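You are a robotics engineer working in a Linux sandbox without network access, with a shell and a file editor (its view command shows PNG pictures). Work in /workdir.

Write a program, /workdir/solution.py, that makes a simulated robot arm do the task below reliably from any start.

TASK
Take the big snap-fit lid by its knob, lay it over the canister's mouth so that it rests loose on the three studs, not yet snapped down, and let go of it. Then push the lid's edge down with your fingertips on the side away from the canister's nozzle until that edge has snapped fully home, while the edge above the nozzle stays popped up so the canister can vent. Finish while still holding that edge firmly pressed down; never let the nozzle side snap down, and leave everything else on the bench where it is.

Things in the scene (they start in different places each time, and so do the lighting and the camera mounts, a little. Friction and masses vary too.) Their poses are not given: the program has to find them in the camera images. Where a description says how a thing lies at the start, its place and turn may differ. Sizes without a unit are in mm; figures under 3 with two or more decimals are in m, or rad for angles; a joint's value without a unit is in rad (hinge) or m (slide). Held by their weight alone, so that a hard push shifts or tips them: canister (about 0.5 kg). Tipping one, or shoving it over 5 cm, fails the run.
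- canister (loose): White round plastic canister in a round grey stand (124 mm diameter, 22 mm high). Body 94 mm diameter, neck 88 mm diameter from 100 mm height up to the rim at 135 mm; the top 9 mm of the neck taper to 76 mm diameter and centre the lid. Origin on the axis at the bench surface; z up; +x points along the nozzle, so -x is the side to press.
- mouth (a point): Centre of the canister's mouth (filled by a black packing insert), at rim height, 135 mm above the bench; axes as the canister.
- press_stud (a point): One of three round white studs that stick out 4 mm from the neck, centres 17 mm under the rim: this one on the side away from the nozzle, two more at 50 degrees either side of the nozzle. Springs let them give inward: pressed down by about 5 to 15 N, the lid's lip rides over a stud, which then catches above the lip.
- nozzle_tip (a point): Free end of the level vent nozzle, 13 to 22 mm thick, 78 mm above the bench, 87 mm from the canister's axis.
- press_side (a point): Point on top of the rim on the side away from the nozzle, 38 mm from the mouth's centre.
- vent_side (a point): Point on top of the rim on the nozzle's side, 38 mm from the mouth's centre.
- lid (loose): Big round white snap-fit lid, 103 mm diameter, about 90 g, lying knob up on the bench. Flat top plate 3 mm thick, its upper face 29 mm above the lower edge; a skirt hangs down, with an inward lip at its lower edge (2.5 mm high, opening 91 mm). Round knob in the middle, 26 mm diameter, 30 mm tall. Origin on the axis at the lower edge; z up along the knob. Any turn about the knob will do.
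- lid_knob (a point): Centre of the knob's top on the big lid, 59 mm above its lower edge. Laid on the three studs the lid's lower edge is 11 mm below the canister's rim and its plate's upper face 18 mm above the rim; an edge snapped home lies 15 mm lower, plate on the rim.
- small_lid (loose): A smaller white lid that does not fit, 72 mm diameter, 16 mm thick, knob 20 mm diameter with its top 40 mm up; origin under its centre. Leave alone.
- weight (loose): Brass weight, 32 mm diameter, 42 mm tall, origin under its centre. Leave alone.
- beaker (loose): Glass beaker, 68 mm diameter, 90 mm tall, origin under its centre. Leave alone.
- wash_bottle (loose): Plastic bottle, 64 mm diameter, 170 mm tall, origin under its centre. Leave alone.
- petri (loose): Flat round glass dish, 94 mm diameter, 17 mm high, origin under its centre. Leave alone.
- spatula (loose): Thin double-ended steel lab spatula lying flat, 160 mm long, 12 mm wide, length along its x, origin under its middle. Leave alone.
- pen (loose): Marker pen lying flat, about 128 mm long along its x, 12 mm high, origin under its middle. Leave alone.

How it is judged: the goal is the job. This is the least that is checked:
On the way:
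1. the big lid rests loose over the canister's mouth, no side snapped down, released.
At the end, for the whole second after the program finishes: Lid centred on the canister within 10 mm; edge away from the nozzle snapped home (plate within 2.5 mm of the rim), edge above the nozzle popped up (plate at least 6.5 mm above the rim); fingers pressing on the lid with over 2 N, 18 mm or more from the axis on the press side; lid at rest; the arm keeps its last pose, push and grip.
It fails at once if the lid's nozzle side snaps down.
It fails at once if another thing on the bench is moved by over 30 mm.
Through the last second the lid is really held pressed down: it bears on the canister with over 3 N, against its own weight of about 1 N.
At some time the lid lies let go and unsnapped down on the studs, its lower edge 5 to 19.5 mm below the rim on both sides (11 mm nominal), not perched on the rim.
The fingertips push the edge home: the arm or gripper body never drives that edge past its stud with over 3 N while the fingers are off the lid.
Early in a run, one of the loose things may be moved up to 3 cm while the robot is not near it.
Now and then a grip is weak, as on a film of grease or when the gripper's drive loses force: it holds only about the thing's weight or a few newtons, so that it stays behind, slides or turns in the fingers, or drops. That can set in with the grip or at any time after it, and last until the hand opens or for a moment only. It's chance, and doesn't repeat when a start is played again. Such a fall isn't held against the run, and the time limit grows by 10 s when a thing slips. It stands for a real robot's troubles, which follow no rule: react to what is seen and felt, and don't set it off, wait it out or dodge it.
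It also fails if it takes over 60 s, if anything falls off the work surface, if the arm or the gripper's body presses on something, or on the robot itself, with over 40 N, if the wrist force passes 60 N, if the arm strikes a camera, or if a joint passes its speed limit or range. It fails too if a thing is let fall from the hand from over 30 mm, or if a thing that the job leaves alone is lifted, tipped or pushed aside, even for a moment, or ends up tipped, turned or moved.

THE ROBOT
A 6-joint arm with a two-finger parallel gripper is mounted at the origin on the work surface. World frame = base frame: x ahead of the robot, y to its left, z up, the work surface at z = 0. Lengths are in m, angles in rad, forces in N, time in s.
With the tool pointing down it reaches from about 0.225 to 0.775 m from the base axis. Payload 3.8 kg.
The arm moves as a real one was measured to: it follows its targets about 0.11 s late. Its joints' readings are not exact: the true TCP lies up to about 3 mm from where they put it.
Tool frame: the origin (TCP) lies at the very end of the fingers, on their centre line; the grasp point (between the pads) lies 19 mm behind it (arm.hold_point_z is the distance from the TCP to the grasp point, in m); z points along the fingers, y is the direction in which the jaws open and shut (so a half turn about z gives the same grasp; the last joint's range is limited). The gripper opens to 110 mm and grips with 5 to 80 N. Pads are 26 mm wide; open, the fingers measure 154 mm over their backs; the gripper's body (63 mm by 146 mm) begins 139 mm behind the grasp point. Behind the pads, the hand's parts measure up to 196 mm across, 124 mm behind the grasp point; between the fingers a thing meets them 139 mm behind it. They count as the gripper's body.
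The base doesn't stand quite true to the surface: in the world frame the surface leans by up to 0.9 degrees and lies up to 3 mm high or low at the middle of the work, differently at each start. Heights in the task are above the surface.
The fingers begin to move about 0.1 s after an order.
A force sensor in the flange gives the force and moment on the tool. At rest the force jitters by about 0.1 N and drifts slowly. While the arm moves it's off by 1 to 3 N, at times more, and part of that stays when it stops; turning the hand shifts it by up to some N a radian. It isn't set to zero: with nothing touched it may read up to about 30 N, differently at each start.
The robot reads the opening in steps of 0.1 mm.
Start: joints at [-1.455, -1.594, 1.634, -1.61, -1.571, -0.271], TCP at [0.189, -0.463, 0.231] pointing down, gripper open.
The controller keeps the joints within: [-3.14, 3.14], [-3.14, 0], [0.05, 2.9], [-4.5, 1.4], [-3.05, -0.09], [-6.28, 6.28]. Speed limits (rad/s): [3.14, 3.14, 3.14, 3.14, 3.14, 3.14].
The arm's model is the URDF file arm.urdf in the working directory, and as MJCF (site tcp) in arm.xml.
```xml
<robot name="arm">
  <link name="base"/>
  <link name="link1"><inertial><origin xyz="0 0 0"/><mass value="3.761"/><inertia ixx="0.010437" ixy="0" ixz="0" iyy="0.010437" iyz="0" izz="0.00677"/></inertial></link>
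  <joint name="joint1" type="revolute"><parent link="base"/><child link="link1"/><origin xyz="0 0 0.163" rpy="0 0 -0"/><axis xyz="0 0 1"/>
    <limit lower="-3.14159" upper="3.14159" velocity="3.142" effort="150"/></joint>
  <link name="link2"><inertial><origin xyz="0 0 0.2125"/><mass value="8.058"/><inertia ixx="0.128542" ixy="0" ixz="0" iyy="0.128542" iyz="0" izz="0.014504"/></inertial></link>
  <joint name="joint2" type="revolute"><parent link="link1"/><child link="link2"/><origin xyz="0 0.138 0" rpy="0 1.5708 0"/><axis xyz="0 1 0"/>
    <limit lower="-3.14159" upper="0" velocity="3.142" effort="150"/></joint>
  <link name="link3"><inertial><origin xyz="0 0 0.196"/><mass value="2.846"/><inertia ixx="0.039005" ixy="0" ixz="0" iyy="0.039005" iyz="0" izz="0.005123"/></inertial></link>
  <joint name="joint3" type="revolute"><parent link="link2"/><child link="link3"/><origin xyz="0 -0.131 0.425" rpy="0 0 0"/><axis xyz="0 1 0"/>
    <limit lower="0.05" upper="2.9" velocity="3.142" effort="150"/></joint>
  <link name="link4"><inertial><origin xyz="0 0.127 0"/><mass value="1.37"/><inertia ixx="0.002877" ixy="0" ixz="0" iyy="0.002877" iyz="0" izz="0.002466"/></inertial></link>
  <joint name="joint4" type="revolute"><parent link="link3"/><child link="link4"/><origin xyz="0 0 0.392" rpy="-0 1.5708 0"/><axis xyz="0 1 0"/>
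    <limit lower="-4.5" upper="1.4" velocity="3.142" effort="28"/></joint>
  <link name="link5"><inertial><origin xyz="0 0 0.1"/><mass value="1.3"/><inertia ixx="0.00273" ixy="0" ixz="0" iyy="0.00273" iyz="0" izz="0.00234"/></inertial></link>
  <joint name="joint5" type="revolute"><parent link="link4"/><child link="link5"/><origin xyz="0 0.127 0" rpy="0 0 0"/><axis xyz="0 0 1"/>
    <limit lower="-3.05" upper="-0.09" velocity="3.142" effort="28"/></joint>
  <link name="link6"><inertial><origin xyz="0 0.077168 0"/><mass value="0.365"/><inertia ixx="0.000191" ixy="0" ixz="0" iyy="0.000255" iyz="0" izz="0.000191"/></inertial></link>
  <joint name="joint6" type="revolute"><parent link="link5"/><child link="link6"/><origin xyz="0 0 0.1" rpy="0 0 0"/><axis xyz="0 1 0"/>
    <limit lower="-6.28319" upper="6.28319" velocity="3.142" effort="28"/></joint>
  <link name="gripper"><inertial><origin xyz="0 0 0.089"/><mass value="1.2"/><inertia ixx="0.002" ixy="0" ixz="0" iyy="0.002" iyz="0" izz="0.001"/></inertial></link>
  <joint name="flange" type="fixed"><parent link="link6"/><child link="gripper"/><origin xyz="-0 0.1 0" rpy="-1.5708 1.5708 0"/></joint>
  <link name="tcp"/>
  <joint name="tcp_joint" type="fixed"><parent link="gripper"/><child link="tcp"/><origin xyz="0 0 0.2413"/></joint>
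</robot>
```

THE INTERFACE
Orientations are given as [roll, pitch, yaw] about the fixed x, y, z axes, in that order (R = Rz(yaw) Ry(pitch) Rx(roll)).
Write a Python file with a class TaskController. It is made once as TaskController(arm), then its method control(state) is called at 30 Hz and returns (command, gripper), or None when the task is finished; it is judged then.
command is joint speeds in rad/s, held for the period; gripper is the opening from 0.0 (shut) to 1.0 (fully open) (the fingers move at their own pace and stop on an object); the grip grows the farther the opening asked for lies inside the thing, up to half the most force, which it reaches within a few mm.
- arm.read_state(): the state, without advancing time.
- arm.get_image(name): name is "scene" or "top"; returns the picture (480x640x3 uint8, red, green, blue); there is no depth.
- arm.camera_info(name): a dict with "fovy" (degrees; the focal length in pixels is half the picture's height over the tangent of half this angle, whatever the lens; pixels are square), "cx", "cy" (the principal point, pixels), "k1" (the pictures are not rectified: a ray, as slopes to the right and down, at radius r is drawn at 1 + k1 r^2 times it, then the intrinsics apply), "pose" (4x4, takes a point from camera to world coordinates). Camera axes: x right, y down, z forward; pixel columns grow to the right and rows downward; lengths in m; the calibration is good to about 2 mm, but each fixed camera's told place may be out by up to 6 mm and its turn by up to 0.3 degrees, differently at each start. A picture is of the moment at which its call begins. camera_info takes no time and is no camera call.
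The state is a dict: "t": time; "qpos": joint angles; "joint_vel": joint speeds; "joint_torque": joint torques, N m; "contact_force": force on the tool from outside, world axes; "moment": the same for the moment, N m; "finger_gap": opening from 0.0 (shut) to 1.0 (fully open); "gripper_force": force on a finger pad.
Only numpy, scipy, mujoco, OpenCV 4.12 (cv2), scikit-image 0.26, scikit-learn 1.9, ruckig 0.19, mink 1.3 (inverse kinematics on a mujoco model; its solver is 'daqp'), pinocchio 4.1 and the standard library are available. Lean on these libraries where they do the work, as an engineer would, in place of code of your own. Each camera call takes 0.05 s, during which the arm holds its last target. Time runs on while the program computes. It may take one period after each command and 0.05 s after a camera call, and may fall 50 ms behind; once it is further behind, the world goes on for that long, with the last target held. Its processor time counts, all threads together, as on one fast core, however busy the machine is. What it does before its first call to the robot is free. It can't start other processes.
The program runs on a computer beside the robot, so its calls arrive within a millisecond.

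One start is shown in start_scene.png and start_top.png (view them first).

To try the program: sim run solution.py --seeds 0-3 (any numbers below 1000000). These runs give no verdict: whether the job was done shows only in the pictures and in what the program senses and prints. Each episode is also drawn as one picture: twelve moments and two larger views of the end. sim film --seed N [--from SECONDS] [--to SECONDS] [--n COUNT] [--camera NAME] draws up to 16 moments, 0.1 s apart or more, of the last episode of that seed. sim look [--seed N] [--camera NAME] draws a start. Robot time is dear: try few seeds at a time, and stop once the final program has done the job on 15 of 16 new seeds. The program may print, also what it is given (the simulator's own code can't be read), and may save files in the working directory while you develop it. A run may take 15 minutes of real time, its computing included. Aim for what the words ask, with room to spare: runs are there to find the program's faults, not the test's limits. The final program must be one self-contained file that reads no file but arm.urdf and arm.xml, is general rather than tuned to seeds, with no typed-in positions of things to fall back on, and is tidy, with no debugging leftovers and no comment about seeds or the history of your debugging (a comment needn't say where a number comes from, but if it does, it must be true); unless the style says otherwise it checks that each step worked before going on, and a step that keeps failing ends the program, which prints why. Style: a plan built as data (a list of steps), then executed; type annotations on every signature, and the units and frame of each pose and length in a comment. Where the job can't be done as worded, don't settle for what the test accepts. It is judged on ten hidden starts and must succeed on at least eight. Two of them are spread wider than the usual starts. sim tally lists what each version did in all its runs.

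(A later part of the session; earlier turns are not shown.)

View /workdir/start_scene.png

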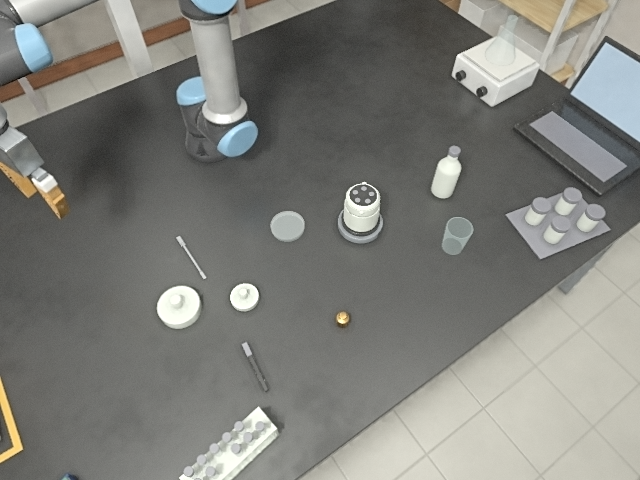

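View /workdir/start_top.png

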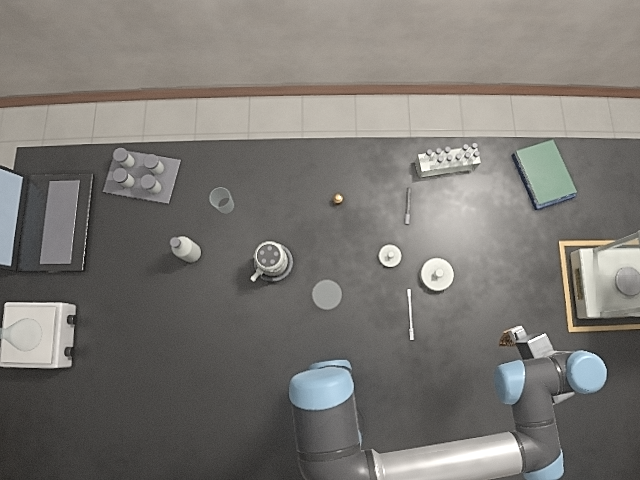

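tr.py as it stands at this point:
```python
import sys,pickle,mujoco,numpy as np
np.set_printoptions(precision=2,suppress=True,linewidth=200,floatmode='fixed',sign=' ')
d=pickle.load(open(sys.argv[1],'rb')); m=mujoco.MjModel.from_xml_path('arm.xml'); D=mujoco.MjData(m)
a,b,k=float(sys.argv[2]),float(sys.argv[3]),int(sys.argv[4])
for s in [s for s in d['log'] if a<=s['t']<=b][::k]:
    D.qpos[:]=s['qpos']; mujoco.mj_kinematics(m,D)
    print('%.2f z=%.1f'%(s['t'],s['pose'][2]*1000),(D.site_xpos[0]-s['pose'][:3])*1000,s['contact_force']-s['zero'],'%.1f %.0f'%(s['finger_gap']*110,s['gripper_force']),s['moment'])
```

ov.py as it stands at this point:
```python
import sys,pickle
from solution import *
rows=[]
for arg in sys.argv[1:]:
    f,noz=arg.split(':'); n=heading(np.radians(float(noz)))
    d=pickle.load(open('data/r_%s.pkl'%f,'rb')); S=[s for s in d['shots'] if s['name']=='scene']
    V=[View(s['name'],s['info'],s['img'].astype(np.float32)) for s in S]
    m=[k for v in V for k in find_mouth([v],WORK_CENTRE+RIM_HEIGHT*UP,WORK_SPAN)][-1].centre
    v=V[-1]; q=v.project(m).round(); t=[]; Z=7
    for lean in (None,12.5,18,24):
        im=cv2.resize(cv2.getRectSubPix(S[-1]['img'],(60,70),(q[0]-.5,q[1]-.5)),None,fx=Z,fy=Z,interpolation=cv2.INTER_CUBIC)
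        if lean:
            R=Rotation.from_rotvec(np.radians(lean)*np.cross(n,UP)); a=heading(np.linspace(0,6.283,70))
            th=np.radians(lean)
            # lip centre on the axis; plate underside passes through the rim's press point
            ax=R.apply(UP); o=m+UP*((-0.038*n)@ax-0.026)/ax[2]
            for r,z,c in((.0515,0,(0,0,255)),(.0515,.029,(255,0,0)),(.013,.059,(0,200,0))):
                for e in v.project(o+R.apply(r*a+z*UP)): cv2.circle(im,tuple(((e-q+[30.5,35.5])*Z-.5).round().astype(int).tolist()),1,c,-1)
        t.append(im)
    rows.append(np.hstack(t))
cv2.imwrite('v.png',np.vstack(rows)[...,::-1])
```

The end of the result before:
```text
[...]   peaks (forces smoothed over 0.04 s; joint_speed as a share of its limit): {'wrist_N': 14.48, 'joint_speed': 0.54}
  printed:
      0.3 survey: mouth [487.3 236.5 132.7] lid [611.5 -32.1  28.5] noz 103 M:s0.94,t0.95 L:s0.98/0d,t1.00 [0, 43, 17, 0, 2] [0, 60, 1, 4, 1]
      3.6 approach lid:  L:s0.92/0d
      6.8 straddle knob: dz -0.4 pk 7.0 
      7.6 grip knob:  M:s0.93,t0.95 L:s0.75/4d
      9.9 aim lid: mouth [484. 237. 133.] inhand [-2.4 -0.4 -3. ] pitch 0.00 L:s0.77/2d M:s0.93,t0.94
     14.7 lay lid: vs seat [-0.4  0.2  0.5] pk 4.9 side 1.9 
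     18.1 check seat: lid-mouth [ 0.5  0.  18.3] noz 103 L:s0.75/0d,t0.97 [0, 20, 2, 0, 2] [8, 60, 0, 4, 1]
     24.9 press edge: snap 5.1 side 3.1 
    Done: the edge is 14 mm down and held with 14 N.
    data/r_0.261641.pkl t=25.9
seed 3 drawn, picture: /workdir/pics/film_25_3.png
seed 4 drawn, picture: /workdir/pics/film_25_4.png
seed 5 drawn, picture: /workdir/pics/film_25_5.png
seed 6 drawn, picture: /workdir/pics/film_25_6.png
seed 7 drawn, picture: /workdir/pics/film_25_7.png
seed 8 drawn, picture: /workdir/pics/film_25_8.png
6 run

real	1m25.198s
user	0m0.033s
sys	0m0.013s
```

```bash
cd /workdir; sed -i 's/(None,12.5,18,24)/(None,12.5,16,20)/' ov.py; python3 ov.py 0.224241:30 0.232312:284 0.274912:315 0.208421:262; python3 tr.py data/r_0.232312.pkl 22 25.2 3;  python3 tr.py data/r_0.208421.pkl 13.2 14.7 2; python3 tr.py data/r_0.208421.pkl 21.3 24.2 3
```

View /workdir/v.png

```text
22.01 z=155.7 [ 0.00 -0.00  0.73] [-0.20  0.15 -0.25] 0.5 0 [-0.82 -0.18 -0.45]
22.11 z=155.0 [ 0.00  0.00  0.73] [-0.24  0.51 -0.37] 0.5 0 [-0.82 -0.18 -0.44]
22.21 z=154.3 [ 0.00  0.00  0.73] [-0.11  0.39 -0.37] 0.5 0 [-0.81 -0.17 -0.44]
22.31 z=153.6 [-0.00 -0.00  0.73] [-0.04  0.56 -0.35] 0.5 0 [-0.80 -0.17 -0.44]
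22.41 z=152.9 [ 0.03 -0.11  0.73] [-0.22  0.35 -0.02] 0.5 0 [-0.81 -0.19 -0.45]
22.51 z=152.2 [ 0.04 -0.17  0.73] [-0.56 -0.07 -0.21] 0.5 0 [-0.80 -0.17 -0.44]
22.61 z=151.5 [ 0.06 -0.17  0.75] [-0.68  0.75  0.68] 0.5 0 [-0.76 -0.11 -0.43]
22.71 z=150.8 [ 0.11 -0.10  0.86] [-0.97  1.12  1.95] 0.5 1 [-0.59 -0.05 -0.43]
22.81 z=150.1 [ 0.17 -0.01  0.97] [-0.76  1.83  3.16] 0.5 2 [-0.41 -0.00 -0.44]
22.91 z=149.4 [ 0.18  0.04  1.01] [-1.04  1.98  2.94] 0.5 2 [-0.30 -0.00 -0.43]
23.01 z=148.7 [ 0.17  0.09  1.02] [-0.91  2.38  2.73] 0.5 2 [-0.20  0.02 -0.44]
23.11 z=148.0 [ 0.15  0.12  1.00] [-0.81  2.23  2.26] 0.5 2 [-0.16  0.04 -0.44]
23.21 z=147.3 [ 0.13  0.11  0.96] [-1.02  2.13  2.01] 0.5 1 [-0.23 -0.00 -0.45]
23.31 z=146.6 [ 0.08  0.01  0.88] [-1.33  1.31  0.82] 0.5 1 [-0.51 -0.02 -0.43]
23.41 z=145.9 [ 0.07 -0.05  0.83] [-0.77  0.82  0.63] 0.5 0 [-0.60 -0.08 -0.44]
23.51 z=145.2 [ 0.06 -0.11  0.78] [-0.51  0.27  0.02] 0.5 0 [-0.80 -0.15 -0.43]
23.61 z=144.5 [ 0.04 -0.17  0.73] [-0.94 -0.20 -0.60] 0.5 0 [-0.82 -0.14 -0.43]
23.71 z=143.8 [ 0.02 -0.07  0.73] [-0.89  0.35 -0.19] 0.5 0 [-0.83 -0.14 -0.43]
23.81 z=143.1 [ 0.00 -0.01  0.73] [-0.65 -0.30 -0.57] 0.5 0 [-0.84 -0.15 -0.45]
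23.91 z=142.4 [ 0.00 -0.00  0.73] [-0.67  0.03 -0.10] 0.5 0 [-0.84 -0.16 -0.46]
24.01 z=141.7 [-0.00 -0.00  0.73] [-0.97 -0.04 -0.22] 0.5 0 [-0.83 -0.15 -0.44]
24.11 z=141.0 [-0.00  0.00  0.73] [-0.60 -0.14 -0.47] 0.5 0 [-0.84 -0.14 -0.43]
24.21 z=140.3 [-0.00  0.00  0.73] [-0.72 -0.21 -0.13] 0.5 0 [-0.83 -0.15 -0.44]
24.31 z=139.6 [-0.00  0.00  0.73] [-0.55 -0.11 -0.29] 0.5 0 [-0.84 -0.14 -0.44]
24.41 z=138.9 [ 0.01 -0.01  0.74] [-0.70  0.01  0.09] 0.5 0 [-0.85 -0.14 -0.44]
24.51 z=138.2 [ 0.07 -0.01  0.82] [-1.00 -0.03  1.30] 0.5 1 [-0.90 -0.09 -0.43]
24.61 z=137.5 [ 0.16 -0.01  0.96] [-1.16 -0.00  3.29] 0.5 2 [-0.99  0.03 -0.44]
24.71 z=136.8 [ 0.25 -0.01  1.15] [-1.88 -0.13  6.60] 0.5 3 [-1.03  0.23 -0.44]
24.81 z=136.1 [ 0.37  0.01  1.37] [-2.36 -0.35  9.83] 0.5 5 [-1.06  0.46 -0.46]
24.91 z=135.9 [ 0.49  0.06  1.21] [-3.00 -0.22 12.84] 0.5 7 [-1.05  0.70 -0.46]
25.01 z=135.9 [ 0.54  0.08  1.11] [-3.70 -0.26 13.91] 0.5 7 [-1.11  0.84 -0.47]
25.11 z=135.9 [ 0.55  0.08  1.11] [-3.45 -0.36 13.78] 0.5 7 [-1.12  0.84 -0.46]
13.20 z=164.0 [-0.05 -0.01  0.74] [-0.00  0.14  0.07] 22.8 40 [-0.05  0.07 -0.00]
13.27 z=163.4 [-0.05 -0.00  0.74] [-0.01 -0.05 -0.10] 22.8 40 [-0.05  0.07  0.00]
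13.33 z=162.9 [-0.05 -0.00  0.75] [-0.27 -0.04  0.17] 22.8 40 [-0.05  0.08 -0.01]
13.40 z=162.4 [-0.04 -0.00  0.75] [-0.30 -0.02  0.07] 22.8 40 [-0.06  0.08 -0.00]
13.47 z=161.8 [-0.04 -0.00  0.76] [ 0.18 -0.15  0.17] 22.8 40 [-0.10  0.02 -0.01]
13.53 z=161.3 [-0.02 -0.01  0.80] [ 0.44 -0.71  0.80] 22.8 40 [-0.18 -0.06 -0.01]
13.60 z=160.8 [-0.01 -0.01  0.85] [ 0.53 -0.58  1.09] 22.8 40 [-0.26 -0.15 -0.00]
13.67 z=160.3 [-0.00 -0.02  0.78] [ 0.64 -0.72  1.24] 22.8 40 [-0.34 -0.22 -0.01]
13.73 z=160.0 [-0.01  0.02  0.71] [ 0.76 -1.07  0.73] 22.8 40 [-0.42 -0.39 -0.01]
13.80 z=159.5 [-0.10  0.05  0.78] [ 0.82 -0.56  0.55] 22.8 40 [-0.35 -0.27 -0.00]
13.87 z=158.9 [-0.12  0.07  0.81] [ 0.53 -0.42  0.23] 22.8 40 [-0.25 -0.14 -0.01]
13.93 z=158.4 [-0.10  0.05  0.84] [ 0.06 -0.44  0.65] 22.8 40 [-0.24 -0.03 -0.02]
14.00 z=157.9 [-0.01  0.03  0.90] [ 0.18 -0.41  1.24] 22.8 40 [-0.31 -0.10 -0.00]
14.07 z=157.5 [ 0.02  0.03  0.83] [ 0.43 -0.60  1.66] 22.8 40 [-0.40 -0.18 -0.02]
14.13 z=157.4 [ 0.05  0.05  0.57] [ 0.24 -0.77  2.94] 22.8 40 [-0.34 -0.16 -0.01]
14.20 z=157.4 [ 0.09  0.08  0.43] [ 0.11 -0.49  3.47] 22.8 40 [-0.24 -0.09 -0.01]
14.27 z=157.4 [ 0.13  0.07  0.39] [-0.40 -0.09  3.52] 22.8 40 [-0.17 -0.00  0.00]
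14.33 z=157.4 [ 0.18  0.03  0.37] [-0.13 -0.14  3.71] 22.8 40 [-0.11 -0.03  0.01]
14.40 z=157.4 [ 0.20  0.01  0.37] [-0.12 -0.12  3.80] 22.8 40 [-0.09  0.01  0.00]
14.47 z=157.4 [ 0.05 -0.00  0.16] [-0.28 -0.23  0.40] 37.0 0 [-0.06  0.09 -0.00]
14.53 z=157.4 [-0.00 -0.00  0.03] [-0.26 -0.02  0.49] 56.3 0 [-0.06  0.08 -0.00]
14.60 z=157.4 [-0.01 -0.00  0.00] [-0.49 -0.12  0.57] 62.1 0 [-0.07  0.07 -0.00]
14.67 z=157.4 [ 0.00 -0.00  0.00] [-0.34 -0.06  0.49] 63.6 0 [-0.07  0.08  0.00]
21.30 z=155.4 [-0.00  0.00  0.73] [-0.27 -0.09 -0.09] 0.5 0 [-0.15  0.14 -0.10]
21.40 z=154.7 [-0.00  0.00  0.73] [-0.29 -0.07 -0.16] 0.5 0 [-0.15  0.13 -0.11]
21.50 z=154.0 [ 0.03  0.02  0.78] [-0.44  0.37  1.11] 0.5 1 [-0.06  0.16 -0.11]
21.60 z=153.3 [ 0.10  0.11  0.93] [-0.47  0.84  2.36] 0.5 1 [ 0.16  0.19 -0.11]
21.70 z=152.6 [ 0.19  0.22  1.12] [-0.31  1.30  3.92] 0.5 2 [ 0.35  0.19 -0.10]
21.80 z=151.9 [ 0.24  0.31  1.21] [ 0.10  1.93  4.03] 0.5 2 [ 0.53  0.11 -0.10]
21.90 z=151.2 [ 0.25  0.34  1.25] [ 0.27  2.58  4.44] 0.5 2 [ 0.75  0.06 -0.10]
22.00 z=150.5 [ 0.24  0.27  1.26] [ 0.55  2.71  3.87] 0.5 2 [ 0.68  0.03 -0.10]
22.10 z=149.8 [ 0.21  0.22  1.21] [ 0.75  2.67  3.22] 0.5 2 [ 0.65  0.03 -0.10]
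22.20 z=149.1 [ 0.18  0.20  1.15] [ 0.35  2.60  2.70] 0.5 2 [ 0.60  0.04 -0.10]
22.30 z=148.4 [ 0.11  0.09  1.04] [-0.05  0.70  0.36] 0.5 0 [ 0.05  0.10 -0.10]
22.40 z=147.7 [ 0.04 -0.06  0.86] [ 0.44  0.76  0.51] 0.5 0 [ 0.10  0.07 -0.10]
22.50 z=147.0 [-0.01 -0.14  0.78] [-0.02 -0.26 -0.34] 0.5 0 [-0.15  0.13 -0.11]
22.60 z=146.3 [-0.03 -0.18  0.73] [-0.23 -0.00 -0.19] 0.5 0 [-0.14  0.14 -0.11]
22.70 z=145.6 [-0.03 -0.18  0.73] [ 0.53  0.33 -0.66] 0.5 0 [-0.13  0.13 -0.10]
22.80 z=144.9 [-0.02 -0.18  0.74] [ 0.51  0.07 -0.13] 0.5 0 [-0.14  0.13 -0.10]
22.90 z=144.2 [-0.02 -0.19  0.73] [ 0.23  0.39 -0.17] 0.5 0 [-0.14  0.13 -0.10]
23.00 z=143.5 [-0.03 -0.18  0.73] [-0.34 -0.15 -0.28] 0.5 0 [-0.15  0.13 -0.11]
23.10 z=142.8 [-0.01 -0.04  0.73] [ 0.07  0.08 -0.39] 0.5 0 [-0.14  0.14 -0.10]
23.20 z=142.1 [-0.00 -0.00  0.73] [ 0.17  0.36 -0.33] 0.5 0 [-0.13  0.13 -0.11]
23.30 z=141.4 [ 0.00 -0.00  0.74] [ 0.07  0.04 -0.52] 0.5 0 [-0.15  0.13 -0.10]
23.40 z=140.7 [ 0.03 -0.01  0.79] [-0.45 -0.20  0.35] 0.5 1 [-0.20  0.18 -0.11]
23.50 z=140.0 [ 0.10 -0.03  0.92] [-0.75 -0.24  1.93] 0.5 1 [-0.25  0.29 -0.11]
23.60 z=139.3 [ 0.18 -0.03  1.12] [-1.01 -0.13  4.22] 0.5 2 [-0.29  0.45 -0.11]
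23.70 z=138.6 [ 0.26 -0.03  1.37] [-1.66 -0.13  7.06] 0.5 4 [-0.35  0.68 -0.12]
23.80 z=137.9 [ 0.36 -0.03  1.66] [-2.18 -0.28 10.16] 0.5 5 [-0.40  0.97 -0.12]
23.90 z=137.9 [ 0.47  0.01  1.38] [-2.51  0.01 11.89] 0.5 6 [-0.34  1.07 -0.13]
24.00 z=137.9 [ 0.49  0.02  1.35] [-2.61 -0.02 12.49] 0.5 6 [-0.36  1.13 -0.13]
24.10 z=137.9 [ 0.49  0.03  1.35] [-2.92 -0.35 12.25] 0.5 6 [-0.36  1.13 -0.13]
24.20 z=137.9 [ 0.49  0.03  1.35] [-2.79 -0.47 12.41] 0.5 6 [-0.36  1.14 -0.13]
```

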